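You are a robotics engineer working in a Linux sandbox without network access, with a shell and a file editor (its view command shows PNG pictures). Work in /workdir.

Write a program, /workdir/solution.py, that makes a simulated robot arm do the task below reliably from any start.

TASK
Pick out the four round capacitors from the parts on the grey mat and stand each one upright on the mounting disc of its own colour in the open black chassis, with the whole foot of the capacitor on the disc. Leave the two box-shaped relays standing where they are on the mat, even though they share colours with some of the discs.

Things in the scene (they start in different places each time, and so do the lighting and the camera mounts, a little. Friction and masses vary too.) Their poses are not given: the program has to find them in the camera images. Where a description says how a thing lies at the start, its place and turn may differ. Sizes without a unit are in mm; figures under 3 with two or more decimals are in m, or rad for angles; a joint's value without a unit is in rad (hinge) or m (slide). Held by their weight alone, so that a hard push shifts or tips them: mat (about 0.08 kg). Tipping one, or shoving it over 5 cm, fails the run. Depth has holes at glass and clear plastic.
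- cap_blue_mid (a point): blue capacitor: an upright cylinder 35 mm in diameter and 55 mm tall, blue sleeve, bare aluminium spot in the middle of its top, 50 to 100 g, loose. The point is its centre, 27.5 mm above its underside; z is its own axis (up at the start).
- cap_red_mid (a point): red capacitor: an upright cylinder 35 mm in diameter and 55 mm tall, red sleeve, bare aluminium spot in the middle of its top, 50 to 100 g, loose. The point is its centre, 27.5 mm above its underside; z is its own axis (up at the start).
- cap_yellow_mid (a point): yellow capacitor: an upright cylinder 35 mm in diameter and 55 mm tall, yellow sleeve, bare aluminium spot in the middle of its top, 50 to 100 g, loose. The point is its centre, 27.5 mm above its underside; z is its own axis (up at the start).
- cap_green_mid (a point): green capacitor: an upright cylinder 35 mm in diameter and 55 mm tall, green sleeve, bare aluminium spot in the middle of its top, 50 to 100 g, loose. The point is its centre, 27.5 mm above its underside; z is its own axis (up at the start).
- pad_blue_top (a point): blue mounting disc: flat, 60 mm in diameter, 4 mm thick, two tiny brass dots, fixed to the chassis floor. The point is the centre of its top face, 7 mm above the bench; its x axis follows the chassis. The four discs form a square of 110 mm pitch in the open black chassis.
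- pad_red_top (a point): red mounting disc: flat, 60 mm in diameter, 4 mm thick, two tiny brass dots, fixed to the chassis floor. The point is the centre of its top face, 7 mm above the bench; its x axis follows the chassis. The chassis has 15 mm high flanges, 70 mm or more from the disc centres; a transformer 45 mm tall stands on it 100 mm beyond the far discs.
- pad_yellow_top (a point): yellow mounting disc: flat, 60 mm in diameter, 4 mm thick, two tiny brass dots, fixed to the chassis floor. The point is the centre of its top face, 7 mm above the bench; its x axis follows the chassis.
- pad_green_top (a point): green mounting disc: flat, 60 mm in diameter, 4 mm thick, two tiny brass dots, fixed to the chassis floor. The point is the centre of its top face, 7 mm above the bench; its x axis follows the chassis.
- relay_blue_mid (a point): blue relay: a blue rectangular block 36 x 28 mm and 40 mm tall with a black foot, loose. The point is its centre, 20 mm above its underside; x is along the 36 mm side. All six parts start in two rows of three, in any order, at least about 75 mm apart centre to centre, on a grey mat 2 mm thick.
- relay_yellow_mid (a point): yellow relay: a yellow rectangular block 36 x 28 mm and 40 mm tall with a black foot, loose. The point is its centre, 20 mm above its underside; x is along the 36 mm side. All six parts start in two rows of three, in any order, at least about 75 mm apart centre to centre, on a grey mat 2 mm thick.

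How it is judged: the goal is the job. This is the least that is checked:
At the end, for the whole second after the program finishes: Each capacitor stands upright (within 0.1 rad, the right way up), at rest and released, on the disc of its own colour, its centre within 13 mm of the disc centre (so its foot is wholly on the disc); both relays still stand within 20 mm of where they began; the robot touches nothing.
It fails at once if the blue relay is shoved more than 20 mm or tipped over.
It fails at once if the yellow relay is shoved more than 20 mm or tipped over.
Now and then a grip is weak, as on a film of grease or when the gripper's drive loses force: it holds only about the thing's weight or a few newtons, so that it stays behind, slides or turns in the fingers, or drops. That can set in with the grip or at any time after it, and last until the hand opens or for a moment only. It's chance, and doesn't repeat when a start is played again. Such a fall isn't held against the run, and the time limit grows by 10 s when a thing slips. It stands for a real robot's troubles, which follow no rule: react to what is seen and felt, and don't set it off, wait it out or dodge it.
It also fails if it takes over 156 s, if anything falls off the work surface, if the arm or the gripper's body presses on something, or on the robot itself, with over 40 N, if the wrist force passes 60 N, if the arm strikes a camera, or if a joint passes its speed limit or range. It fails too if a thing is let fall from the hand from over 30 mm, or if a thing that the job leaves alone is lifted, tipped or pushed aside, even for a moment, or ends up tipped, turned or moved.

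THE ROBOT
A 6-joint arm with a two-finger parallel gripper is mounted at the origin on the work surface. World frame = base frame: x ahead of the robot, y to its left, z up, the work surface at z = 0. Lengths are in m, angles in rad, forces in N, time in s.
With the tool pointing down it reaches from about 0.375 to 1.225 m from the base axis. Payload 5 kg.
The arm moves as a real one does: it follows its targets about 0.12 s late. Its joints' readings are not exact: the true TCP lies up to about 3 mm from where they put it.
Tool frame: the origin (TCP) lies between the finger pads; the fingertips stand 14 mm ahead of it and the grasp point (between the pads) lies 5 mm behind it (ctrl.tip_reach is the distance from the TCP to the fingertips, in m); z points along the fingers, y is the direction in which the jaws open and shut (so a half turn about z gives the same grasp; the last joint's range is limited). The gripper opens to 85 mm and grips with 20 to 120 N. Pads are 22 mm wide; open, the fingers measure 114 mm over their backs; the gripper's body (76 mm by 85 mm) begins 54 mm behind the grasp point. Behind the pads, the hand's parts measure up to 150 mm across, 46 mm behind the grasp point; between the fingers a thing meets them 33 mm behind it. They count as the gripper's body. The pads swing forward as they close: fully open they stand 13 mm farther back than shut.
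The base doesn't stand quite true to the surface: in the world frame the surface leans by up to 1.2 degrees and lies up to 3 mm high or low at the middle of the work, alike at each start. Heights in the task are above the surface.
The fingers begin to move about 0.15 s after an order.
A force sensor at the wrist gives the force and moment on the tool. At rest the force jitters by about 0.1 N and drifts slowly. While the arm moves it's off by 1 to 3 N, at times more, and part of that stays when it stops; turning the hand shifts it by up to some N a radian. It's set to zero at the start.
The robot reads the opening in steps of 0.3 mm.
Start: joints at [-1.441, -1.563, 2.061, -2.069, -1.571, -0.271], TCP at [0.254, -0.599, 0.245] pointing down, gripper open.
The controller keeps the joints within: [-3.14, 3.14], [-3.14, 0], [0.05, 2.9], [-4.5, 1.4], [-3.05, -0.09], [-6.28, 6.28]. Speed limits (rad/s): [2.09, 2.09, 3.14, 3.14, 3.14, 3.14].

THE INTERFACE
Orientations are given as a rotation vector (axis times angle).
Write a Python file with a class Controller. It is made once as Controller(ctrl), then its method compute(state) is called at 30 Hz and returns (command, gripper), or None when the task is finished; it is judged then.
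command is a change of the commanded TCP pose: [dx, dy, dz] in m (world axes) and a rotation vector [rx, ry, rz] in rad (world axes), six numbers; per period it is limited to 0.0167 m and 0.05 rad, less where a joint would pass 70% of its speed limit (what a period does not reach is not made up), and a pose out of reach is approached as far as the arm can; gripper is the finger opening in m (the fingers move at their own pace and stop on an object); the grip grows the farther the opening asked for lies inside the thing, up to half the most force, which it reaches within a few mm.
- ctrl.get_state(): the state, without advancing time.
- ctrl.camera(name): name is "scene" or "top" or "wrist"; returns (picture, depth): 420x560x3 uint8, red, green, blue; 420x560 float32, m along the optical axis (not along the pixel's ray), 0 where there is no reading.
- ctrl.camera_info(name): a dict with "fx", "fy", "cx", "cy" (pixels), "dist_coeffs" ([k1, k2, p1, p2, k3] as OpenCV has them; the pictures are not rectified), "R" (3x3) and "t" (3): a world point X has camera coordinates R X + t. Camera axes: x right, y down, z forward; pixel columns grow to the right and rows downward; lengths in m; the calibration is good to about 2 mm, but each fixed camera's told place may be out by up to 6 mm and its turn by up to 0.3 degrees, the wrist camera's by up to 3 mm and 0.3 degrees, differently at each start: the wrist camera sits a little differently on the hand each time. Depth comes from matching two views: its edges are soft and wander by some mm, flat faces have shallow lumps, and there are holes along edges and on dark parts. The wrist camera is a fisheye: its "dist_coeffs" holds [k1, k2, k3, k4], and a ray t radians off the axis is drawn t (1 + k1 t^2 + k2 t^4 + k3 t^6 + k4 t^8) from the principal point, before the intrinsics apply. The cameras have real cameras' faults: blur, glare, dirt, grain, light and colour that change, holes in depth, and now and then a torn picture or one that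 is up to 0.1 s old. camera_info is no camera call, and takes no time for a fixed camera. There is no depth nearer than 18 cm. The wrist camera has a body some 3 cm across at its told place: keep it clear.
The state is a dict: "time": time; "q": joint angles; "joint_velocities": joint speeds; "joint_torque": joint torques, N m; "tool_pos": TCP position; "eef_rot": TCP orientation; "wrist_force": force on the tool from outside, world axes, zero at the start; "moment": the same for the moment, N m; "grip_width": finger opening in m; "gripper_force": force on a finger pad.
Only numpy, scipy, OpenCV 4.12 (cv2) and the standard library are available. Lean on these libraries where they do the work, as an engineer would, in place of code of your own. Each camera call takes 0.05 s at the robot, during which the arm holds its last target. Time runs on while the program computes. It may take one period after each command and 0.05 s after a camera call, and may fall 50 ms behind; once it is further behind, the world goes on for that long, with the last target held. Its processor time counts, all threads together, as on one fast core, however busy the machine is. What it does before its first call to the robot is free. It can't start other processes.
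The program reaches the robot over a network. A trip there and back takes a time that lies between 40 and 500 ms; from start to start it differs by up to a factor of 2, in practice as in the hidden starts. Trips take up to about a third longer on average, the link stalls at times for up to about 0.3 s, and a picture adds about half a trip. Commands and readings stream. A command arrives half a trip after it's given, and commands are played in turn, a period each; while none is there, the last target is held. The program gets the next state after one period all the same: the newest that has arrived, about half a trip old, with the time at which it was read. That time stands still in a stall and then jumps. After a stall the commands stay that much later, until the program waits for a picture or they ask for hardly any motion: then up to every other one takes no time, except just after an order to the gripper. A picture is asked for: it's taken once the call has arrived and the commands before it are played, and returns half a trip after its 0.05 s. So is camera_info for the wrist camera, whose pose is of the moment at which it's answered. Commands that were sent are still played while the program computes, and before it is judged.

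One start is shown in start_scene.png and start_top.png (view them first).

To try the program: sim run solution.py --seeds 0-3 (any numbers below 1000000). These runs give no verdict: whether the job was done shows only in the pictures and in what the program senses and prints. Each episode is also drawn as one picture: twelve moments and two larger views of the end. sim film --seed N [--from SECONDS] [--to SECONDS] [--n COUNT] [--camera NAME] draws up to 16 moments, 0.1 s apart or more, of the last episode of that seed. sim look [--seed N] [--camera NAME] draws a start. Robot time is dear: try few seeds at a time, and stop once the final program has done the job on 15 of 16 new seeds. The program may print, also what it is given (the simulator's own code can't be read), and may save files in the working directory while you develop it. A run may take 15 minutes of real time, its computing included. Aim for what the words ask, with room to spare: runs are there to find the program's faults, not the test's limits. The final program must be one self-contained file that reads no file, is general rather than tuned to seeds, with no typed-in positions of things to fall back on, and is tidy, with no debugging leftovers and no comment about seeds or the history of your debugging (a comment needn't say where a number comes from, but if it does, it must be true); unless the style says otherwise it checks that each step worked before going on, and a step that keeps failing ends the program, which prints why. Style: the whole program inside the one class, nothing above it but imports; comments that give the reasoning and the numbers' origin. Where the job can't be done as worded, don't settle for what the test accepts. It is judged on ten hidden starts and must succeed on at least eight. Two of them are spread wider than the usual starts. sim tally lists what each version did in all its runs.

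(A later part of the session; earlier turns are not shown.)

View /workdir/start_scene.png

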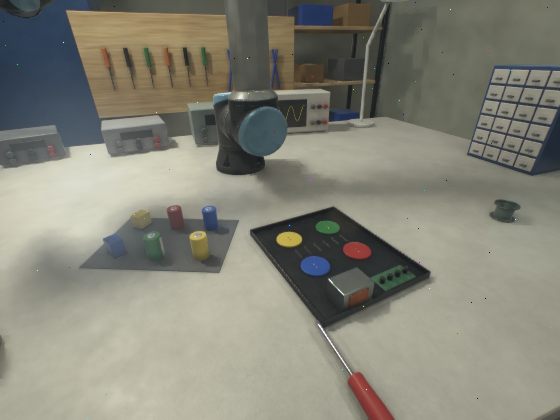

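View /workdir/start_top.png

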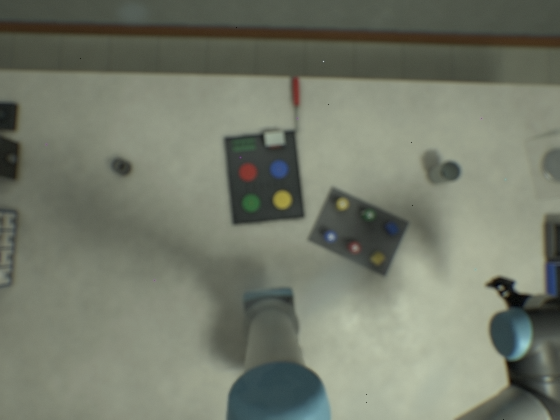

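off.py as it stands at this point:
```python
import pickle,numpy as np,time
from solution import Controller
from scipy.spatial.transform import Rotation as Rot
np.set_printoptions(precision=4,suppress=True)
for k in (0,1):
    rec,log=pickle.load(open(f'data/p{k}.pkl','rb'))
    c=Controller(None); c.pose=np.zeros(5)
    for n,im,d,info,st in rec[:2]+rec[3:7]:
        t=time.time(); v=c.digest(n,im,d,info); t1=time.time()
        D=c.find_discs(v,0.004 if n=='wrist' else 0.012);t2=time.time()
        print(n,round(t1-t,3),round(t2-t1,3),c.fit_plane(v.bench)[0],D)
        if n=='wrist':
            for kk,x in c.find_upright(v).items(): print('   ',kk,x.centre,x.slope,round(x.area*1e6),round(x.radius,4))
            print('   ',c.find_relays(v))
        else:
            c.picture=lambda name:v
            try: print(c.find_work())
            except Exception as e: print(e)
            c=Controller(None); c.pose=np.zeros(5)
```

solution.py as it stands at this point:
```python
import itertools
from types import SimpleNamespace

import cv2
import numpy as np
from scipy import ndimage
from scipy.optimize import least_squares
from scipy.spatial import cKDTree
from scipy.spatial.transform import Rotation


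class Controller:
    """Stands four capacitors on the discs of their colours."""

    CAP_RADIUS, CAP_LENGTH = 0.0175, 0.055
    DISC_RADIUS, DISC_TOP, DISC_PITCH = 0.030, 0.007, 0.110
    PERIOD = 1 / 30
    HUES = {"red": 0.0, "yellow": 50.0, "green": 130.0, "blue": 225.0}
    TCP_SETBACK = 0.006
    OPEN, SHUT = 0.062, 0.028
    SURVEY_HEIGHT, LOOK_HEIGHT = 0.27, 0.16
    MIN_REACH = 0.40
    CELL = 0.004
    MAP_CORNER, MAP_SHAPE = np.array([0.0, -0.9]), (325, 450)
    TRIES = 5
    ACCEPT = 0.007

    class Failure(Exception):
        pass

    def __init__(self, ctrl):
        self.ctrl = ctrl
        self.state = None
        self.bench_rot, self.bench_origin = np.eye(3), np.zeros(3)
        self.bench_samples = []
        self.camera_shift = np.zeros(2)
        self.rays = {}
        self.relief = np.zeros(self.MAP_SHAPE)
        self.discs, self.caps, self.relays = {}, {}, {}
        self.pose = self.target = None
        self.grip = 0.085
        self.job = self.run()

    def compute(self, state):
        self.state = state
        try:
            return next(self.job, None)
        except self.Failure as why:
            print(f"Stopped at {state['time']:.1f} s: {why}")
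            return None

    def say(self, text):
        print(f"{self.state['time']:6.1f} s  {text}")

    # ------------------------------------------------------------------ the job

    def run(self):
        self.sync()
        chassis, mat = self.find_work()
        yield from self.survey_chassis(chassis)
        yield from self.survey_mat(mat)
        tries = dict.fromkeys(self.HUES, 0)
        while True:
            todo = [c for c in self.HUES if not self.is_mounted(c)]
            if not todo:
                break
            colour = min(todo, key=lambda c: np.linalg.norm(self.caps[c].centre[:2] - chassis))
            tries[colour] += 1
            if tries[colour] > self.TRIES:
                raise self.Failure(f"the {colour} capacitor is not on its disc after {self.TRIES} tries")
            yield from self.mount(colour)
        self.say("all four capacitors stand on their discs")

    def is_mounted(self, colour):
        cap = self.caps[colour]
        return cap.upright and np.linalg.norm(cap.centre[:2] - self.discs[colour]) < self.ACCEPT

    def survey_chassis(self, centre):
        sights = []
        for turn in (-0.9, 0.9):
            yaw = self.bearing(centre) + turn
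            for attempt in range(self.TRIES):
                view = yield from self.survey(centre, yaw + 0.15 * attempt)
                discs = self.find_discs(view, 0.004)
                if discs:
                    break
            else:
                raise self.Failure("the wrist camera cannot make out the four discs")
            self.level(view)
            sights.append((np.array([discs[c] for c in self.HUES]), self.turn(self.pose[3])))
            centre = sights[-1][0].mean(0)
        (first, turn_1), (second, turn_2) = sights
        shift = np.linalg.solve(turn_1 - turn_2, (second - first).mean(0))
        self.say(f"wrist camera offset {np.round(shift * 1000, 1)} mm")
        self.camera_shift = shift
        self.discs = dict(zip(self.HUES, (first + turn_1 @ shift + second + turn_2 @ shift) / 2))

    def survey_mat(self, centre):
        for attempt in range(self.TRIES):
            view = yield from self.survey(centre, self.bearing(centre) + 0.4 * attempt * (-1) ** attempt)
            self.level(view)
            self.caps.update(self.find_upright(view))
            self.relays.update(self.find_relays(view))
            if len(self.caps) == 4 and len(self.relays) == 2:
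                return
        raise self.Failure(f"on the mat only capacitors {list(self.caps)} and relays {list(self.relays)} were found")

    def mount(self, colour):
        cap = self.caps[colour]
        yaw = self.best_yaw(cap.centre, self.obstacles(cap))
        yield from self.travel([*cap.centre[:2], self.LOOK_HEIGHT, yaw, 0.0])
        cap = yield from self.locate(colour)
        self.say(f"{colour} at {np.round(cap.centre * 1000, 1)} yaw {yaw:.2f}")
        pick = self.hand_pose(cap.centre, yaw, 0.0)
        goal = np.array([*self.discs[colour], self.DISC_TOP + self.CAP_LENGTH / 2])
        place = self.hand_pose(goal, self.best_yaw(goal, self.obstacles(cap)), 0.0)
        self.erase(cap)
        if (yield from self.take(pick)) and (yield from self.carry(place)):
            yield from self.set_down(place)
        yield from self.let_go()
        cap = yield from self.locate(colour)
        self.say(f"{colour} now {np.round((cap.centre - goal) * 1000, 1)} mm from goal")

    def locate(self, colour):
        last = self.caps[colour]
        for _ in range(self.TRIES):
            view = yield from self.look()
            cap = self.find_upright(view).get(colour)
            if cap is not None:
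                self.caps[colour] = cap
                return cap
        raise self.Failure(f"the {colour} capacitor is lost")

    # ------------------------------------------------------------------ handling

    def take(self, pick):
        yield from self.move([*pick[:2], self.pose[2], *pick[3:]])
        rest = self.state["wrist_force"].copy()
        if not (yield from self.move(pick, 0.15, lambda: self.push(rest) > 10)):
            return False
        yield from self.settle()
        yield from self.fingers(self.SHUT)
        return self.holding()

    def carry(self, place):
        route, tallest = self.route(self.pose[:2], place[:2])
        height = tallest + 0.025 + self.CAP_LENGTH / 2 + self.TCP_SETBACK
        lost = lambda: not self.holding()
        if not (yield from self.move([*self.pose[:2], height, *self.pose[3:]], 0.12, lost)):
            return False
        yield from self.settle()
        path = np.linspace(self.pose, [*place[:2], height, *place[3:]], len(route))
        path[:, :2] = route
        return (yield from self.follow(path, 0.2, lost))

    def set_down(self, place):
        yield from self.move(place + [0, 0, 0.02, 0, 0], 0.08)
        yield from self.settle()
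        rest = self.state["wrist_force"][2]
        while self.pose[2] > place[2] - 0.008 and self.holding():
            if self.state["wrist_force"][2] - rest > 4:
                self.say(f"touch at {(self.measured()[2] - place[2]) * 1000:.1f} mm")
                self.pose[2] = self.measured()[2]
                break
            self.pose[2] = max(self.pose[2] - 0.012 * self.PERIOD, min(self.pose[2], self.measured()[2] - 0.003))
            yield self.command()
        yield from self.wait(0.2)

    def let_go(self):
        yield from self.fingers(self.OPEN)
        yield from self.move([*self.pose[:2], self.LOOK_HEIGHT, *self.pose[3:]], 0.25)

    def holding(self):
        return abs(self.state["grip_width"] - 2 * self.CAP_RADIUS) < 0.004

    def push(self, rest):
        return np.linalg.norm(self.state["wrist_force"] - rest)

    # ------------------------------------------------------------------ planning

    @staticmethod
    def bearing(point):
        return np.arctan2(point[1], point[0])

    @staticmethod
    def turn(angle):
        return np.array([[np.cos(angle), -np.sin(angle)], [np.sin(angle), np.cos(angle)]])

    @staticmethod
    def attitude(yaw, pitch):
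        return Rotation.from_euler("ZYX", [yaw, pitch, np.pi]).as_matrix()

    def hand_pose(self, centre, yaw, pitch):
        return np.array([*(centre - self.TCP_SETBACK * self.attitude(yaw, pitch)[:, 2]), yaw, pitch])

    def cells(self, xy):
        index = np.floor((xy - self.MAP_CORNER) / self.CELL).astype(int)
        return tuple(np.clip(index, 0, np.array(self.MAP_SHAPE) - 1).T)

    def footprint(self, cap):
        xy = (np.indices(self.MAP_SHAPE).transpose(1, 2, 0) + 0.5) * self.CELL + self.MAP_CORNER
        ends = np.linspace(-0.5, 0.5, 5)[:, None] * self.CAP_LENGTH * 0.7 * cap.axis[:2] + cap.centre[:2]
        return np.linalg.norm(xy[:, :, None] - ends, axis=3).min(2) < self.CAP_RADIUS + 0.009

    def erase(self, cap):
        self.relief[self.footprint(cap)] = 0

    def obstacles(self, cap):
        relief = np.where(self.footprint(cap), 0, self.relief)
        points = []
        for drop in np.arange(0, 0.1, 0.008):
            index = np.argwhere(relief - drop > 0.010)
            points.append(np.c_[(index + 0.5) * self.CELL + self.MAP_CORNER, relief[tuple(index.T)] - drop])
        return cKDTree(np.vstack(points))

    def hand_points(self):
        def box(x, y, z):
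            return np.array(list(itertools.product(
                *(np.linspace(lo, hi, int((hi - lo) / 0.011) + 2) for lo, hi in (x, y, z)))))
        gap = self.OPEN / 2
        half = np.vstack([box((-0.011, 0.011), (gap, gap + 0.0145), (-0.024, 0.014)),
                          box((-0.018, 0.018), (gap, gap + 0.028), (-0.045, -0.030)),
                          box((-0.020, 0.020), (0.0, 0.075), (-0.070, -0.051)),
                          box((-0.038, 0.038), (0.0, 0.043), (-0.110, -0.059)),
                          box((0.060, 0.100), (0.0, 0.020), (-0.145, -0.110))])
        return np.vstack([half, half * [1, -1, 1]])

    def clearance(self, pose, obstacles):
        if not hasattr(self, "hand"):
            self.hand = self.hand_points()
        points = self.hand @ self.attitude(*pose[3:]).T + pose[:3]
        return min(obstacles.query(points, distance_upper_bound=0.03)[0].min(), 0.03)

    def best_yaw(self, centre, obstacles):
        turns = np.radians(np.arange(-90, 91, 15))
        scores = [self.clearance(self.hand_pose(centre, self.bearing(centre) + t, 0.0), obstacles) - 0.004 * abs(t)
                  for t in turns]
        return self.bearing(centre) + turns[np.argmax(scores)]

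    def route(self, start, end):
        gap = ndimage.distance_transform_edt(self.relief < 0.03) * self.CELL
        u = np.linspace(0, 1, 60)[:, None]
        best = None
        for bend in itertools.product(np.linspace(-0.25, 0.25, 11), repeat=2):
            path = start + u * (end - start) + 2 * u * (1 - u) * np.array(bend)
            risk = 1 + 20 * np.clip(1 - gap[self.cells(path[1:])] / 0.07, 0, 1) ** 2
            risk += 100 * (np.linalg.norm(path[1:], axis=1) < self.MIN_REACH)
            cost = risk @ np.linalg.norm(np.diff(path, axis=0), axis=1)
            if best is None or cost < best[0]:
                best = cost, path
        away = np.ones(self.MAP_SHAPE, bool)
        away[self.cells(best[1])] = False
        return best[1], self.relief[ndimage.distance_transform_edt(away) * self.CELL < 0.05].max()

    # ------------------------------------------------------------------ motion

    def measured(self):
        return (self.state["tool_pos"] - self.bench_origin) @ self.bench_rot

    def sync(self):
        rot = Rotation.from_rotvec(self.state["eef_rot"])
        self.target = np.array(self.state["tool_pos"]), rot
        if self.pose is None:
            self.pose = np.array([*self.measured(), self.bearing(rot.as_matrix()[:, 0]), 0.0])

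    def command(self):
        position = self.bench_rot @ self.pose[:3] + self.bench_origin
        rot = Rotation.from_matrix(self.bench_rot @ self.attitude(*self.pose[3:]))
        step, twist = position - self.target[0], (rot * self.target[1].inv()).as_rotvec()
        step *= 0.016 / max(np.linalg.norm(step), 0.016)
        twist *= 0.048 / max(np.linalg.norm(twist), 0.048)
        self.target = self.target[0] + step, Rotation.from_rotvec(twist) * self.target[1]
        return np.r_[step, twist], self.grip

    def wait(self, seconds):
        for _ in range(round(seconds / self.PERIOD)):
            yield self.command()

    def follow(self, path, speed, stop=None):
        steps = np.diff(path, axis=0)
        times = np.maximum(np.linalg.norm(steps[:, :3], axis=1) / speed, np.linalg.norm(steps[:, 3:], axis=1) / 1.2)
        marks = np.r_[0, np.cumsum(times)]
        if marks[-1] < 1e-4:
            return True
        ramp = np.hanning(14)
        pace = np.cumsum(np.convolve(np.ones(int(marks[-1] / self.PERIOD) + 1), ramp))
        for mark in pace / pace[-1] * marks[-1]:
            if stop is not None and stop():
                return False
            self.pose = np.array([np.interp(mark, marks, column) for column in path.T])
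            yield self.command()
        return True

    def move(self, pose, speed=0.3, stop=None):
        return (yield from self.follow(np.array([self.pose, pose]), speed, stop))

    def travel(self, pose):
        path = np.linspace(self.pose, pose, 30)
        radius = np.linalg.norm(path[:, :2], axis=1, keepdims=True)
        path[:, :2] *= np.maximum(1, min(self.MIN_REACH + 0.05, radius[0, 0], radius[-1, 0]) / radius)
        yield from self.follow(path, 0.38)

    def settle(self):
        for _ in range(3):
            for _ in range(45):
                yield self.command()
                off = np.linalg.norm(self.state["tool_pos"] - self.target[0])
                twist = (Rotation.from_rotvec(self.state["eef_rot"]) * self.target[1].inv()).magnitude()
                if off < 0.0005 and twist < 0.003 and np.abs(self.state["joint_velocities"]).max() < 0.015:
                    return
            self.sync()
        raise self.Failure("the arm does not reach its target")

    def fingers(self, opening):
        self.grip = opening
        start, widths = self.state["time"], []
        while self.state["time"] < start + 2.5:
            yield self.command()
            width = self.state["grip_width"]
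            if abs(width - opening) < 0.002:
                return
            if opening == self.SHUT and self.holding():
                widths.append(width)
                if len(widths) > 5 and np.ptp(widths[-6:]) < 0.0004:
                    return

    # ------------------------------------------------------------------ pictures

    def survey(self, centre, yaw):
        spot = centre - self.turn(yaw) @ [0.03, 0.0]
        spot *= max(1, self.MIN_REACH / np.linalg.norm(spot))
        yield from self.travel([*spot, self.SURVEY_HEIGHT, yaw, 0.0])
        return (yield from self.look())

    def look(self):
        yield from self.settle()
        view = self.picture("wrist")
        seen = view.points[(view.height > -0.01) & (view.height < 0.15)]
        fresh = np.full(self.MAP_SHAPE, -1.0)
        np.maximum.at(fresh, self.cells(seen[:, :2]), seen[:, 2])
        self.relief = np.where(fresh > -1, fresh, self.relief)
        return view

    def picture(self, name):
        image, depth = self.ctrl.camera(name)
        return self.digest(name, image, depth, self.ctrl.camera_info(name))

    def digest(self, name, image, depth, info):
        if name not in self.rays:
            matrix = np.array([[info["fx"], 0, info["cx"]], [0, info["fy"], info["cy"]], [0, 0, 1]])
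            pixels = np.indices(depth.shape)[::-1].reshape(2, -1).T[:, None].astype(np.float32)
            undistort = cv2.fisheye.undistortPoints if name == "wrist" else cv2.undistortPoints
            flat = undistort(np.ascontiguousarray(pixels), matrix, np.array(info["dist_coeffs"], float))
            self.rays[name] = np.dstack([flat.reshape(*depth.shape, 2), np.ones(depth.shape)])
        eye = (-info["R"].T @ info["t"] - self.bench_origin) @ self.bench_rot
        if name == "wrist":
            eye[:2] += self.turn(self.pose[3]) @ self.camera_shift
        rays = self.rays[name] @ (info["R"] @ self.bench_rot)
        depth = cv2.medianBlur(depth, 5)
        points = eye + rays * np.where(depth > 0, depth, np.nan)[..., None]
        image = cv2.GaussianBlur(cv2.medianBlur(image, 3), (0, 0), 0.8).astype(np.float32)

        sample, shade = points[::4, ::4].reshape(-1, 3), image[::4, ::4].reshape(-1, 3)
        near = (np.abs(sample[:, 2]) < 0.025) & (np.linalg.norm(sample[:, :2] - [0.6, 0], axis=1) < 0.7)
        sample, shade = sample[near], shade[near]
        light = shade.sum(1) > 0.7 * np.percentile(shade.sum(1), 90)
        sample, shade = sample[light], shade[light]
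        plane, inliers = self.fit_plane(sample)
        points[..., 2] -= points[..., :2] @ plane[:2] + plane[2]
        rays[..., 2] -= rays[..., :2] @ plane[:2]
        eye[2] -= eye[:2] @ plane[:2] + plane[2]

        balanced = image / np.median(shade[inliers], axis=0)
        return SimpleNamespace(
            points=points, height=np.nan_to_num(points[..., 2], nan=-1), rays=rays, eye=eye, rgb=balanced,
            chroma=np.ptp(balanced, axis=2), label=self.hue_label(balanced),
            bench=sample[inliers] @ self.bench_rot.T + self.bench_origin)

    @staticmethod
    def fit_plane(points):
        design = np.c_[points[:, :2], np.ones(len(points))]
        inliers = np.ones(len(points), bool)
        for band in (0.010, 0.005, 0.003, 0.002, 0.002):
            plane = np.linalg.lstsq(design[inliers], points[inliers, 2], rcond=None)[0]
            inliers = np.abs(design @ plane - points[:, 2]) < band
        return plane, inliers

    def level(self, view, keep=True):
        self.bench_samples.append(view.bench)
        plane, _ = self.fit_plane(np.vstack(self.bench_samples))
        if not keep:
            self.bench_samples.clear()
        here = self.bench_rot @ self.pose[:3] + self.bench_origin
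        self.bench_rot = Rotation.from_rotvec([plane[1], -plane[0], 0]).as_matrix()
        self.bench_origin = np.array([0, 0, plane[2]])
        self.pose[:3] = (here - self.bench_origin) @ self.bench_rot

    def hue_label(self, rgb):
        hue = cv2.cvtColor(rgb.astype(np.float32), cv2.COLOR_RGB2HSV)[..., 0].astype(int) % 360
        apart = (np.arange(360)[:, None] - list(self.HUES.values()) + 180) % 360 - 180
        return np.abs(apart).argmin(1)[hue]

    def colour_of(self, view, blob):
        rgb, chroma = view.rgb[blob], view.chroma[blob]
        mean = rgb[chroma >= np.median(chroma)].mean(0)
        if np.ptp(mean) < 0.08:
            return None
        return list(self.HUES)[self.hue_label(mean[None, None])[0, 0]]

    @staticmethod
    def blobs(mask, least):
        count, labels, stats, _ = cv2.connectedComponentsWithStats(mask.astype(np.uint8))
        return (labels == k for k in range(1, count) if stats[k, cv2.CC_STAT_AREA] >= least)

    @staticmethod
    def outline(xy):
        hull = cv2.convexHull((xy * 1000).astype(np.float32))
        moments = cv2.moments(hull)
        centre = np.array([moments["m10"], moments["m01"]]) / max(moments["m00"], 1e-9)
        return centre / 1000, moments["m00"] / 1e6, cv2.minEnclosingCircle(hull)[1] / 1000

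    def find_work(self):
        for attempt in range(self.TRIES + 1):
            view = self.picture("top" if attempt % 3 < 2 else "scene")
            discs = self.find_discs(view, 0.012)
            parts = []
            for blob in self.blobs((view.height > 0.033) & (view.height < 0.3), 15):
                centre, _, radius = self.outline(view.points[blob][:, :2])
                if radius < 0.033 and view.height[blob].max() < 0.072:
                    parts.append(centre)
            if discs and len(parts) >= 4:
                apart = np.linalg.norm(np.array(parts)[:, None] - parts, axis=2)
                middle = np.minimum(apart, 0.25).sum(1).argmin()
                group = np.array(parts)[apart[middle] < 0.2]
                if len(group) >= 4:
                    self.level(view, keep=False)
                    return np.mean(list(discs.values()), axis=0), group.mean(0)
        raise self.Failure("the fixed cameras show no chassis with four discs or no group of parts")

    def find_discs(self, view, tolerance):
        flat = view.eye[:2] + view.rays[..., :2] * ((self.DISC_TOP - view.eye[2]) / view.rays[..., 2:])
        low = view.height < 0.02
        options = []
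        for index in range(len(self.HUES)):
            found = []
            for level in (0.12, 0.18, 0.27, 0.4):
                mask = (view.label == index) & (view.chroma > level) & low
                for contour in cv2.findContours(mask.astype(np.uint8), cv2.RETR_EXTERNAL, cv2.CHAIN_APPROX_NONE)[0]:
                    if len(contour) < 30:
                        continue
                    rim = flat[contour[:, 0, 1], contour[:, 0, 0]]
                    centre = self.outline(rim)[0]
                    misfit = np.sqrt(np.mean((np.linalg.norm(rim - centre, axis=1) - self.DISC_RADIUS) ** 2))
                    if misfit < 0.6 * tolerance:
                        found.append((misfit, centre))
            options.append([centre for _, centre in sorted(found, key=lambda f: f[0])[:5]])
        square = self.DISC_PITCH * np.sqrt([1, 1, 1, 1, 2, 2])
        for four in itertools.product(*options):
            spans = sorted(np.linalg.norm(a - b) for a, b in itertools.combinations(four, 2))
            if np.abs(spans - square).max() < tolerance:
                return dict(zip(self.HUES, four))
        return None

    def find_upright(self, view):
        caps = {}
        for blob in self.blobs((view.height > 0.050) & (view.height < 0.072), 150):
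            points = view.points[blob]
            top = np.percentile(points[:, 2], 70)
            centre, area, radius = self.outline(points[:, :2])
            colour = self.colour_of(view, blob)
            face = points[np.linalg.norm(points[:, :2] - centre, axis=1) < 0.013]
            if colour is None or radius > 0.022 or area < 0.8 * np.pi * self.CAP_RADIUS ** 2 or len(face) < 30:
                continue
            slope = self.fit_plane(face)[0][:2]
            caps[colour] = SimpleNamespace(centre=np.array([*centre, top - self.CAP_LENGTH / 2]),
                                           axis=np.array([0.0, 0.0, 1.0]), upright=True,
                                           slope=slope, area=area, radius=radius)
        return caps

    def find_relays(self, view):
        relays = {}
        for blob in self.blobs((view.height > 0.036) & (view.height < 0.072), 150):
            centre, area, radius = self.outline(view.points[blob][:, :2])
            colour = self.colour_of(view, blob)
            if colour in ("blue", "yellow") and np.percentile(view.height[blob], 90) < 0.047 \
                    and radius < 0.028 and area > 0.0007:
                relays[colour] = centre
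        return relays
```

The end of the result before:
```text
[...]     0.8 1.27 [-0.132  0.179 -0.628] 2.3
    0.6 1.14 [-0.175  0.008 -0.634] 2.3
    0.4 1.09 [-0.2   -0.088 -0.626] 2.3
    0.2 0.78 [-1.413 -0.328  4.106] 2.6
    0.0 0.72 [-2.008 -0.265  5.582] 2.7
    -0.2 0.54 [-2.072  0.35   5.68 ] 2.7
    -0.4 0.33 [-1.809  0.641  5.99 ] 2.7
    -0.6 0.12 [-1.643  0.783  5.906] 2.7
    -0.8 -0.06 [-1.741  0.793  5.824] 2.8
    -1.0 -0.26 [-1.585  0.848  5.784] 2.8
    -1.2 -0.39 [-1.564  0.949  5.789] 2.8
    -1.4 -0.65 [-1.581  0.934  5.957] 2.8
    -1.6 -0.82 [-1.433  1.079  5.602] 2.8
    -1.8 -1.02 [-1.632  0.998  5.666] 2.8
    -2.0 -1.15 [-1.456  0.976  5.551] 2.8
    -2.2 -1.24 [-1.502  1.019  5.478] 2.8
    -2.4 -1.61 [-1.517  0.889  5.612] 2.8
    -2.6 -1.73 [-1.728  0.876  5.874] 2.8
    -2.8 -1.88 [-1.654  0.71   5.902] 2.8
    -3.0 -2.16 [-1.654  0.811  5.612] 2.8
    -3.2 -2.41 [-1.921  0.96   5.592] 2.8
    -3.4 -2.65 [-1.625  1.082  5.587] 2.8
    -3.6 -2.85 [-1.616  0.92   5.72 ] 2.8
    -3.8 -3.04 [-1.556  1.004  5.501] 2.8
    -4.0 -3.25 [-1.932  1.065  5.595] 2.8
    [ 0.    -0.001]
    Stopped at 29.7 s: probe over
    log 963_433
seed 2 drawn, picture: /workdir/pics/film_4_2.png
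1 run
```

```bash
cd /workdir; cat > show.py <<'E'
import pickle,sys,cv2,numpy as np
log,pics=pickle.load(open(f'data/r_{sys.argv[1]}.pkl','rb'))
print([(i,p['name'][0],round(p['t'],1)) for i,p in enumerate(pics)])
idx=[int(a) for a in sys.argv[2:]] or range(len(pics))
ims=[]
for i in idx:
    im=pics[i]['im'][...,::-1].copy(); cv2.putText(im,f"{i} t={pics[i]['t']:.1f}",(5,20),0,0.6,(0,255,255),2); ims.append(im)
while len(ims)%3: ims.append(ims[0]*0)
cv2.imwrite('m0.png',np.vstack([np.hstack(ims[i:i+3]) for i in range(0,len(ims),3)]))
E
python3 show.py 963_433
```

View /workdir/m0.png

```text
[(0, 't', 0.0), (1, 'w', 3.6), (2, 'w', 6.5), (3, 'w', 9.2), (4, 'w', 10.8), (5, 'w', 14.4), (6, 'w', 19.2), (7, 'w', 22.1), (8, 'w', 27.4), (9, 'w', 29.7)]
```

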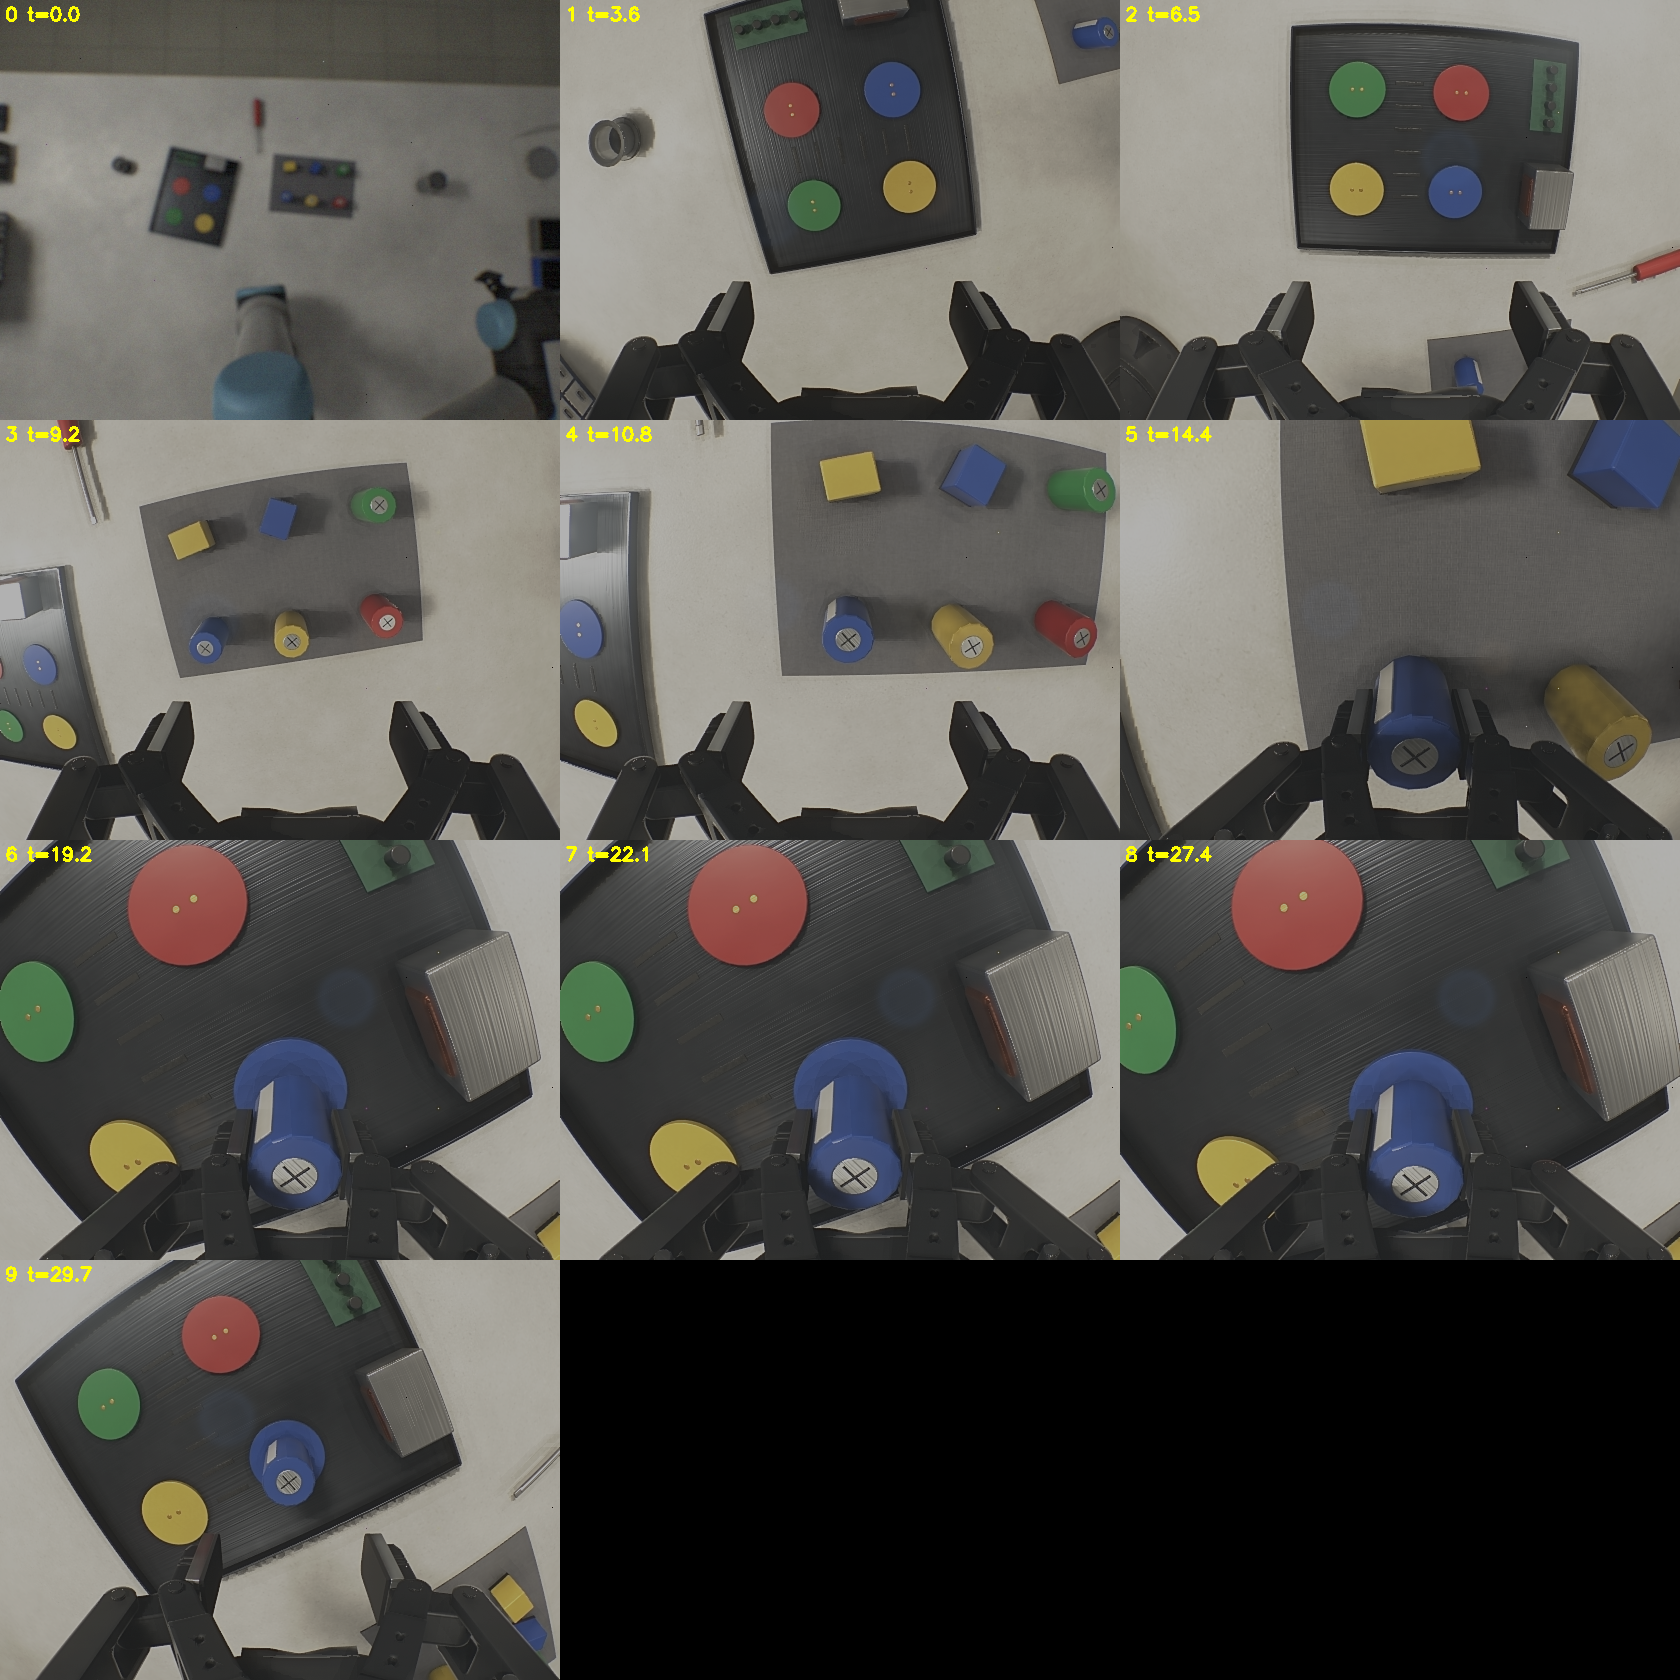

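```bash
cd /workdir; python3 - <<'E'
s=open('solution.py').read()
def between(a,b,new):
    global s
    i=s.index(a); j=s.index(b,i) if b else len(s)
    s=s[:i]+new+s[j:]
s=s.replace("    OPEN, SHUT = 0.062, 0.028\n","    UP = np.array([0.0, 0.0, 1.0])\n    OPEN, WIDE = 0.062, 0.085\n")
between("    def run(self):","    def survey_chassis",'''    def run(self):
        self.sync()
        chassis, mat = self.find_work()
        yield from self.survey_chassis(chassis)
        yield from self.survey_mat(mat)
        tries = dict.fromkeys(self.HUES, 0)
        while True:
            todo = [c for c in self.HUES if not self.is_mounted(c)]
            if not todo:
                yield from self.inspect(chassis)
                if all(self.is_mounted(c) for c in self.HUES):
                    break
                continue
            colour = min(todo, key=lambda c: (self.caps[c].upright,
                                              np.linalg.norm(self.caps[c].centre[:2] - chassis)))
            tries[colour] += 1
            if tries[colour] > self.TRIES:
                raise self.Failure(f"the {colour} capacitor is not on its disc after {self.TRIES} tries")
            yield from self.mount(colour)
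        self.say("all four capacitors stand on their discs")

    def is_mounted(self, colour):
        cap = self.caps[colour]
        return cap.upright and np.linalg.norm(cap.centre[:2] - self.discs[colour]) < self.ACCEPT

    def inspect(self, chassis):
        seen = self.find_upright((yield from self.survey(chassis, self.pose[3])))
        self.caps.update(seen)
        for colour in self.HUES:
            if colour not in seen:
                yield from self.search(colour, self.discs[colour])

''')
s=s.replace('''            self.level(view)
            sights''','''            self.level(view)
            self.chart(view)
            sights''')
between("    def survey_mat(","    # ------------------------------------------------------------------ planning",'''    def survey_mat(self, centre):
        for attempt in range(self.TRIES):
            view = yield from self.survey(centre, self.bearing(centre) + 0.3 * attempt * (-1) ** attempt)
            self.level(view)
            self.chart(view)
            self.caps.update(self.find_upright(view))
            self.relays.update(self.find_relays(view))
            if len(self.caps) == 4 and len(self.relays) == 2:
                for cap in self.caps.values():
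                    self.relief[self.footprint(cap, 0.014)] = 0
                return
        raise self.Failure(f"on the mat only capacitors {list(self.caps)} and relays {list(self.relays)} were found")

    def mount(self, colour):
        plan = self.plan(colour)
        if self.caps[colour].upright:
            yield from self.travel([*plan.pick[:2], self.LOOK_HEIGHT, plan.pick[3], 0.0])
            if not (yield from self.confirm(colour)):
                return
            plan = self.plan(colour, plan.pick[3])
        self.say(f"{colour}: {plan.purpose}")
        if not (yield from self.take(plan)):
            self.say(f"{colour}: no grip")
        elif not (yield from self.carry(plan, colour)):
            self.say(f"{colour}: slipped out of the hand")
        else:
            yield from self.set_down(plan)
        left_at = self.measured()[:2]
        yield from self.let_go(plan)
        self.caps[colour].centre[:2] = left_at
        yield from self.confirm(colour)
        offset = np.linalg.norm(self.caps[colour].centre[:2] - self.discs[colour])
        self.say(f"{colour}: {'stands' if self.caps[colour].upright else 'lies'} {offset * 1000:.1f} mm from its disc's centre")

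    def confirm(self, colour):
        expected = self.caps[colour].centre[:2]
        for _ in range(3):
            cap = self.find_upright((yield from self.look())).get(colour)
            if cap is None:
                continue
            if np.linalg.norm(cap.centre[:2] - expected) < 0.004:
                self.caps[colour] = cap
                return np.linalg.norm(cap.centre[:2] - self.pose[:2]) < 0.02
            expected = cap.centre[:2]
        yield from self.search(colour, expected)
        return False

    def search(self, colour, near):
        last = None
        for attempt in range(10):
            view = yield from self.survey(near, self.bearing(near) + (0.0 if last else 0.7 * (attempt % 3 - 1) * (attempt > 0)), again=last is not None and np.linalg.norm(last.centre[:2] - near) < 0.08)
            cap = self.find_upright(view).get(colour) or self.find_fallen(view, colour)
            if cap is None:
                hints = [p for name in ("top", "scene") for p in self.loose_parts(self.picture(name), colour)]
                if hints:
                    near = min((p[:, :2].mean(0) for p in hints), key=lambda xy: np.linalg.norm(xy - near))
            elif last is not None and np.linalg.norm(cap.centre - last.centre) < 0.003:
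                self.caps[colour] = cap
                if not cap.upright:
                    yield from self.find_top_end(colour)
                return
            elif np.linalg.norm(cap.centre[:2] - near) > 0.08:
                near = cap.centre[:2]
            last = cap
        raise self.Failure(f"the {colour} capacitor cannot be found at rest")

    def find_top_end(self, colour):
        cap = self.caps[colour]
        heading = self.bearing(cap.axis)
        yaw = min((self.unwind(heading + side * np.pi / 2, cap.centre) for side in (1, -1)),
                  key=lambda a: abs(a - self.bearing(cap.centre)))
        evidence = 0.0
        for end in (1, -1):
            spot = cap.centre[:2] + self.turn(heading) @ [0.16 * end, 0] - self.turn(yaw) @ [0.04, 0]
            yield from self.travel([*self.within_reach(spot), self.LOOK_HEIGHT, yaw, 0.0])
            view = yield from self.look()
            bare = self.bare_spot(view, cap.centre + end * cap.axis * self.CAP_LENGTH / 2, end * cap.axis)
            self.say(f"end {end} bare {bare}")
            evidence += end * bare
        if evidence < 0:
            cap.axis = -cap.axis

    # ------------------------------------------------------------------ handling

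    def take(self, plan):
        self.grip = plan.opening
        yield from self.travel([*plan.pick[:2], self.LOOK_HEIGHT, *plan.pick[3:]])
        rest = self.state["wrist_force"].copy()
        bumped = lambda: np.linalg.norm(self.state["wrist_force"] - rest) > 8
        if not self.is_upright_pick(plan):
            yield from self.settle()
            rest = self.state["wrist_force"].copy()
            if not (yield from self.move(plan.pick + [0, 0, 0.012, 0, 0], 0.08, bumped)):
                return False
            yield from self.creep(plan.pick[2], 0.0012)
        elif not (yield from self.move(plan.pick, 0.15, bumped)):
            return False
        yield from self.settle()
        yield from self.close(plan.width)
        return self.holding(plan.width)

    def is_upright_pick(self, plan):
        return plan.cap.upright

    def carry(self, plan, colour):
        route, tallest = self.route(self.pose[:2], plan.place[:2], self.surroundings(colour))
        height = tallest + 0.025 + self.CAP_LENGTH / 2 + self.TCP_SETBACK
        if not plan.cap.upright:
            height = max(height, 0.12)
        lost = lambda: not self.holding(plan.width)
        if not (yield from self.move([*self.pose[:2], height, *self.pose[3:]], 0.12, lost)):
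            return False
        yield from self.settle()
        yield from self.hook()
        path = np.linspace(self.pose, [*plan.place[:2], height, *plan.place[3:]], len(route))
        path[:, :2] = route
        if not (yield from self.follow(path, 0.2, lost)):
            return False
        yield from self.settle()
        yield from self.hook()
        return (yield from self.move(plan.place + [0, 0, 0.016, 0, 0], 0.1, lost))

    def hook(self):
        return
        yield

    def set_down(self, plan):
        yield from self.settle()
        self.grip = self.state["grip_width"] + 0.0005
        for _ in range(3):
            yield from self.dwell(0.55)
            force = self.state["gripper_force"]
            if force < 13 or not self.holding(plan.width):
                break
            self.grip += (force - 9) / 45000
        if self.holding(plan.width):
            touched = yield from self.creep(plan.place[2] - 0.006, 0.005)
            self.say(f"touched {touched} at {(self.measured()[2] - plan.place[2]) * 1000:.1f} grip {self.state['gripper_force']:.1f}")

    def creep(self, bottom, lead):
        rest = self.state["wrist_force"][2]
        start = self.state["time"]
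        while self.measured()[2] > bottom + 0.0005 and self.state["time"] < start + 8:
            if self.state["wrist_force"][2] - rest > 4:
                self.pose[2] = self.measured()[2] + 0.0005
                return True
            self.pose[2] = min(self.pose[2], max(self.pose[2] - 0.02 * self.PERIOD, self.measured()[2] - lead, bottom))
            yield self.command()
        return False

    def close(self, width):
        self.grip = width - 0.007
        start, widths = self.state["time"], []
        while self.state["time"] < start + 2.5 and self.state["grip_width"] > self.grip + 0.002:
            yield self.command()
            if self.holding(width):
                widths.append(self.state["grip_width"])
                if len(widths) > 5 and np.ptp(widths[-6:]) < 0.0004:
                    return

    def let_go(self, plan):
        self.grip = plan.opening
        start = self.state["time"]
        while self.state["grip_width"] < plan.opening - 0.006:
            if self.state["time"] > start + 3:
                raise self.Failure("the fingers do not open")
            yield self.command()
        yield from self.move([*self.pose[:2], self.LOOK_HEIGHT, *self.pose[3:]], 0.25)
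        yield from self.move([*self.pose[:4], 0.0])

    def holding(self, width):
        return abs(self.state["grip_width"] - width) < 0.004

''')
between("    def hand_pose(","    def route(",'''    def unwind(self, yaw, point):
        return self.bearing(point) + (yaw - self.bearing(point) + np.pi) % (2 * np.pi) - np.pi

    def within_reach(self, xy):
        return xy * max(1, self.MIN_REACH / np.linalg.norm(xy))

    def hand_pose(self, centre, yaw, pitch, setback=TCP_SETBACK):
        return np.array([*(centre - setback * self.attitude(yaw, pitch)[:, 2]), self.unwind(yaw, centre), pitch])

    def cells(self, xy):
        index = np.floor((xy - self.MAP_CORNER) / self.CELL).astype(int)
        return tuple(np.clip(index, 0, np.array(self.MAP_SHAPE) - 1).T)

    def footprint(self, cap, margin):
        ends = [(cap.centre[:2] + end * 0.018 * cap.axis[:2] - self.MAP_CORNER) / self.CELL - 0.5 for end in (1, -1)]
        mask = np.zeros(self.MAP_SHAPE, np.uint8)
        cv2.line(mask, *(tuple(np.round(end[::-1] * 16).astype(int).tolist()) for end in ends), 1,
                 round(2 * (self.CAP_RADIUS + margin) / self.CELL), shift=4)
        return mask > 0

    def surroundings(self, colour):
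        relief = self.relief.copy()
        for other, cap in self.caps.items():
            if other != colour:
                top = cap.centre[2] + (self.CAP_LENGTH / 2 if cap.upright else self.CAP_RADIUS + 0.02 * abs(cap.axis[2]))
                relief[self.footprint(cap, 0.0 if cap.upright else 0.003)] = top
        return relief

    def solid(self, relief):
        points = []
        for drop in np.arange(0, 0.1, 0.006):
            index = np.argwhere(relief - drop > 0.010)
            points.append(np.c_[(index + 0.5) * self.CELL + self.MAP_CORNER, relief[tuple(index.T)] - drop])
        return cKDTree(np.vstack(points))

    @staticmethod
    def hand_shape(width, opening):
        def box(*spans):
            return np.array(list(itertools.product(
                *(np.linspace(lo, hi, int((hi - lo) / 0.011) + 2) for lo, hi in spans))))
        gap = opening / 2
        half = np.vstack([box((-0.011, 0.011), (width / 2, gap + 0.0145), (-0.024, 0.012)),
                          box((-0.018, 0.018), (gap, gap + 0.028), (-0.045, -0.030)),
                          box((-0.020, 0.020), (0.0, 0.075), (-0.070, -0.051)),
                          box((-0.038, 0.038), (0.0, 0.043), (-0.150, -0.059)),
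                          box((0.062, 0.100), (0.0, 0.022), (-0.145, -0.110))])
        return np.vstack([half, half * [1, -1, 1]])

    def clearance(self, pose, hand, solid):
        rot = self.attitude(*pose[3:])
        wrist = pose[:3] - 0.28 * rot[:, 2]
        inward = np.linalg.norm(pose[:2]) - np.linalg.norm(wrist[:2])
        if inward > 0.02 and (np.linalg.norm(wrist[:2]) < self.MIN_REACH or inward > 0.16):
            return -1.0
        points = hand @ rot.T + pose[:3]
        if points[points[:, 2].argmin(), 2] < 0.002 or points[hand[:, 2] < -0.05, 2].min() < 0.015:
            return -1.0
        return min(solid.query(points, distance_upper_bound=0.03)[0].min(), 0.03)

    def plan(self, colour, yaw=None):
        cap = self.caps[colour]
        relief = self.surroundings(colour)
        solid = self.solid(relief)
        goal = np.array([*self.discs[colour], self.DISC_TOP + self.CAP_LENGTH / 2])
        width = 2 * self.CAP_RADIUS
        hand = self.hand_shape(width, self.OPEN)

        def best(centre, pitch, span):
            turns = np.radians(np.arange(-span, span + 1, 15))
            poses = [self.hand_pose(centre, self.bearing(centre) + turn, pitch) for turn in turns]
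            room = np.array([self.clearance(pose, hand, solid) for pose in poses])
            k = np.argmax(room - 0.004 * np.abs(turns))
            return room[k], poses[k]

        def result(purpose, pick, place, width=width, opening=self.OPEN):
            return SimpleNamespace(purpose=purpose, cap=cap, pick=pick, place=place, width=width, opening=opening)

        if cap.upright:
            pick = best(cap.centre, 0.0, 90)[1] if yaw is None else self.hand_pose(cap.centre, yaw, 0.0)
            return result("carrying it to its disc", pick, best(goal, 0.0, 90)[1])

        heading, lean = self.bearing(cap.axis), np.arccos(cap.axis[2])
        options = []
        for side, share in itertools.product((1, -1), (0.4, 0.5, 0.6)):
            pick = self.hand_pose(cap.centre, heading + (side < 0) * np.pi, side * share * lean)
            room = self.clearance(pick, hand, solid)
            if room > 0.007:
                place_room, place = best(goal, side * (share - 1) * lean, 180)
                if place_room > 0.007:
                    options.append((min(room, place_room) - 0.002 * abs(place[3] - pick[3]), pick, place))
        if options:
            return result("standing it up on its disc", *max(options, key=lambda o: o[0])[1:])

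        free = self.free_spot(relief, cap.centre[:2])
        grips = [(0.0, width, self.OPEN, self.TCP_SETBACK), (np.pi / 2, self.CAP_LENGTH, self.WIDE, 0.012)]
        for (twist, width, opening, setback), flip in itertools.product(grips, (0, np.pi)):
            pick = self.hand_pose(cap.centre, heading + twist + flip, 0.0, setback)
            place = self.hand_pose(np.array([*free, self.CAP_RADIUS]), self.bearing(free) + twist + flip, 0.0, setback)
            room = self.clearance(pick, self.hand_shape(width, opening), solid)
            if room > 0.002:
                options.append((room - 0.001 * abs(pick[3] - self.bearing(pick)) - 0.001 * abs(place[3] - pick[3]),
                                pick, place, width, opening))
        if not options:
            raise self.Failure(f"the {colour} capacitor lies where the fingers cannot get at it")
        return result("moving it to a free spot", *max(options, key=lambda o: o[0])[1:])

    def free_spot(self, relief, near):
        room = ndimage.distance_transform_edt(relief < 0.010) * self.CELL
        spots = np.array([self.turn(angle) @ [radius, 0] for radius in np.arange(0.45, 0.76, 0.025)
                          for angle in np.arange(-0.9, 0.91, 0.05)])
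        outward = spots / np.linalg.norm(spots, axis=1, keepdims=True)
        space = np.minimum(room[self.cells(spots)], room[self.cells(spots + 0.08 * outward)])
        return spots[np.argmax(np.minimum(space, 0.09) - 0.1 * np.linalg.norm(spots - near, axis=1))]

''')
s=s.replace('''    def route(self, start, end):
        gap = ndimage.distance_transform_edt(self.relief < 0.03)''','''    def route(self, start, end, relief):
        gap = ndimage.distance_transform_edt(relief < 0.03)''').replace("return best[1], self.relief[","return best[1], relief[")
between("    def wait(","    def follow(",'''    def dwell(self, seconds):
        end = self.state["time"] + seconds
        while self.state["time"] < end:
            yield self.command()

''')
between("    def fingers(","    def picture(",'''    # ------------------------------------------------------------------ pictures

    def survey(self, centre, yaw, again=False):
        if not again:
            spot = self.within_reach(centre - self.turn(yaw) @ [0.03, 0.0])
            yield from self.travel([*spot, self.SURVEY_HEIGHT, yaw, 0.0])
        return (yield from self.look())

    def look(self):
        yield from self.settle()
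        return self.picture("wrist")

    def chart(self, view):
        seen = view.points[(view.height > -0.01) & (view.height < 0.15)]
        fresh = np.full(self.MAP_SHAPE, -1.0)
        np.maximum.at(fresh, self.cells(seen[:, :2]), seen[:, 2])
        self.relief = np.where(fresh > -1, fresh, self.relief)

''')
s=s.replace("                    self.level(view, keep=False)\n","                    self.level(view, keep=False)\n                    self.chart(view)\n")
between("            slope = self.fit_plane(face)","    def find_relays",'''            slope = self.fit_plane(face)[0][:2]
            if np.linalg.norm(slope) > 0.3:
                continue
            axis = self.UP if np.linalg.norm(slope) < 0.08 else np.r_[-slope, 1] / np.hypot(1, np.linalg.norm(slope))
            top = np.array([*centre, np.median(face[:, 2])])
            caps[colour] = SimpleNamespace(centre=top - axis * self.CAP_LENGTH / 2, axis=axis, upright=True)
        return caps

    def loose_parts(self, view, colour):
        mask = (view.label == list(self.HUES).index(colour)) & (view.chroma > 0.1) \\
            & (view.height > 0.014) & (view.height < 0.085)
        if colour in self.relays:
            mask &= np.linalg.norm(view.points[..., :2] - self.relays[colour], axis=2) > 0.027
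        joined = cv2.dilate(mask.astype(np.uint8), np.ones((3, 3)), iterations=4 if view.name == "wrist" else 1)
        parts = [view.points[blob & mask] for blob in self.blobs(joined, 40)]
        return [p for p in parts if len(p) > 15 and np.percentile(p[:, 2], 90) > 0.028
                and 0.012 < self.outline(p[:, :2])[2] < 0.045]

    def find_fallen(self, view, colour):
        def direction(x):
            return np.array([np.cos(x[3]) * np.cos(x[4]), np.sin(x[3]) * np.cos(x[4]), np.sin(x[4])])

        def distance(x, points):
            along = (points - x[:3]) @ direction(x)
            across = np.linalg.norm(points - x[:3] - np.outer(along, direction(x)), axis=1)
            beyond = np.c_[across - self.CAP_RADIUS, np.abs(along) - self.CAP_LENGTH / 2]
            return 1000 * (np.linalg.norm(np.maximum(beyond, 0), axis=1) + np.minimum(beyond.max(1), 0))

        for points in sorted(self.loose_parts(view, colour), key=len, reverse=True):
            if len(points) < 200:
                break
            sample = points[::len(points) // 200]
            middle = [*self.outline(points[:, :2])[0], np.percentile(points[:, 2], 90) - self.CAP_RADIUS]
            starts = [(a, 0.0) for a in np.arange(4) * np.pi / 4] + [(a, 0.8) for a in np.arange(4) * np.pi / 2]
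            fit = min((least_squares(distance, [*middle, *start], args=(sample,), loss="soft_l1",
                                     x_scale=[0.02] * 3 + [1, 1], max_nfev=20) for start in starts),
                      key=lambda f: f.cost)
            axis = direction(fit.x) * (1 if direction(fit.x)[2] >= 0 else -1)
            low, high = np.percentile((points - fit.x[:3]) @ axis, [1, 99])
            self.say(f"fallen fit {fit.x} {np.median(np.abs(fit.fun)):.2f} {low:.4f} {high:.4f}")
            if np.median(np.abs(fit.fun)) < 1.2 and (high - low > 0.04 or axis[2] > 0.5):
                centre = fit.x[:3] + axis * (low + high) / 2 * (high - low > 0.048)
                return SimpleNamespace(centre=centre, axis=axis, upright=bool(axis[2] > 0.96))
        return None

    def bare_spot(self, view, centre, normal):
        reach = ((centre - view.eye) @ normal) / (view.rays @ normal)
        radius = np.linalg.norm(view.eye + view.rays * reach[..., None] - centre, axis=2)
        in_sight = ~(np.linalg.norm(view.points - view.eye, axis=2) < np.linalg.norm(centre - view.eye) - 0.02)
        middle, face = (radius < 0.006) & in_sight, (radius < self.CAP_RADIUS) & in_sight
        if (view.eye - centre) @ normal < 0.03 or middle.sum() < 15:
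            return 0.0
        sleeve = np.percentile(view.chroma[face], 85)
        return 0.0 if sleeve < 0.08 else 0.6 - np.median(view.chroma[middle]) / sleeve

''')
s=s.replace("            points=points, height=","            name=name, points=points, height=")
s=s.replace("            top = np.percentile(points[:, 2], 70)\n","")
open('solution.py','w').write(s)
E
cat > t_hook.py <<'E'
_B2=Controller
class Controller(_B2):
    def hook(s):
        s.picture('wrist'); return
        yield
    def close(s,w):
        yield from super().close(w); s.picture('wrist')
E
sed -i 's/x.slope,round(x.area\*1e6),round(x.radius,4)/x.axis/' off.py
cat solution.py logger.py t_hook.py > dev.py; sim run dev.py --seeds 3-6
```

```text
seed 3: ran (77.57 s, 0.8 s of it while the program computed)
  peaks (forces smoothed over 0.04 s; joint_speed as a share of its limit): {'wrist_N': 27.71, 'joint_speed': 0.42}
  printed:
       5.6 s  wrist camera offset [-0.  -0.5] mm
       9.7 s  red: carrying it to its disc
      21.1 s  touched True at 1.0 grip 12.9
      22.8 s  red: stands 2.3 mm from its disc's centre
      25.7 s  green: carrying it to its disc
      37.7 s  touched True at 1.3 grip 12.2
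      39.5 s  green: stands 2.5 mm from its disc's centre
      42.3 s  blue: carrying it to its disc
      54.8 s  touched True at 1.0 grip 12.7
      56.6 s  blue: stands 2.7 mm from its disc's centre
      59.4 s  yellow: carrying it to its disc
      71.9 s  touched True at 1.6 grip 12.9
      73.9 s  yellow: stands 2.4 mm from its disc's centre
      75.6 s  all four capacitors stand on their discs
    log 220_185
seed 4: ran (78.46 s, 0.9 s of it while the program computed)
  peaks (forces smoothed over 0.04 s; joint_speed as a share of its limit): {'wrist_N': 27.75, 'joint_speed': 0.4}
  printed:
       6.3 s  wrist camera offset [-0.3 -0.4] mm
      10.8 s  blue: carrying it to its disc
      22.3 s  touched True at -0.0 grip 11.8
      24.1 s  blue: stands 2.1 mm from its disc's centre
      26.6 s  red: carrying it to its disc
      39.5 s  touched True at -0.4 grip 12.2
      41.2 s  red: stands 2.5 mm from its disc's centre
      44.0 s  yellow: carrying it to its disc
      56.1 s  touched True at -0.7 grip 12.4
      57.9 s  yellow: stands 2.2 mm from its disc's centre
      60.5 s  green: carrying it to its disc
      73.0 s  touched True at -0.5 grip 11.5
      74.8 s  green: stands 1.7 mm from its disc's centre
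      76.5 s  all four capacitors stand on their discs
    log 125_304
seed 5: ran (78.41 s, 0.79 s of it while the program computed)
  peaks (forces smoothed over 0.04 s; joint_speed as a share of its limit): {'wrist_N': 24.44, 'joint_speed': 0.4}
  printed:
       6.0 s  wrist camera offset [-2.3  0.9] mm
      10.1 s  yellow: carrying it to its disc
      22.0 s  touched True at 0.4 grip 11.4
      23.8 s  yellow: stands 2.3 mm from its disc's centre
      26.1 s  blue: carrying it to its disc
      38.6 s  touched True at 0.9 grip 11.5
      40.4 s  blue: stands 1.3 mm from its disc's centre
      42.7 s  green: carrying it to its disc
      56.4 s  touched True at -0.2 grip 12.1
      58.2 s  green: stands 0.7 mm from its disc's centre
      61.0 s  red: carrying it to its disc
      73.0 s  touched True at 0.2 grip 12.3
      74.8 s  red: stands 1.1 mm from its disc's centre
      76.5 s  all four capacitors stand on their discs
    log 809_988
seed 6: ran (77.04 s, 0.89 s of it while the program computed)
  peaks (forces smoothed over 0.04 s; joint_speed as a share of its limit): {'wrist_N': 30.54, 'joint_speed': 0.44}
  printed:
       6.3 s  wrist camera offset [0.4 0.4] mm
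      10.9 s  yellow: carrying it to its disc
      23.1 s  touched True at -0.6 grip 12.5
      24.8 s  yellow: stands 2.4 mm from its disc's centre
      27.2 s  blue: carrying it to its disc
      38.6 s  touched True at -0.9 grip 13.2
      40.4 s  blue: stands 1.9 mm from its disc's centre
      42.8 s  red: carrying it to its disc
      54.8 s  touched True at -0.9 grip 12.7
      56.6 s  red: stands 1.5 mm from its disc's centre
      58.8 s  green: carrying it to its disc
      71.9 s  touched False at -5.6 grip 0.2
      73.7 s  green: stands 1.7 mm from its disc's centre
      75.1 s  all four capacitors stand on their discs
    log 164_376
seed 3 drawn, picture: /workdir/pics/film_8_3.png
seed 4 drawn, picture: /workdir/pics/film_8_4.png
seed 5 drawn, picture: /workdir/pics/film_8_5.png
seed 6 drawn, picture: /workdir/pics/film_8_6.png
4 run
```

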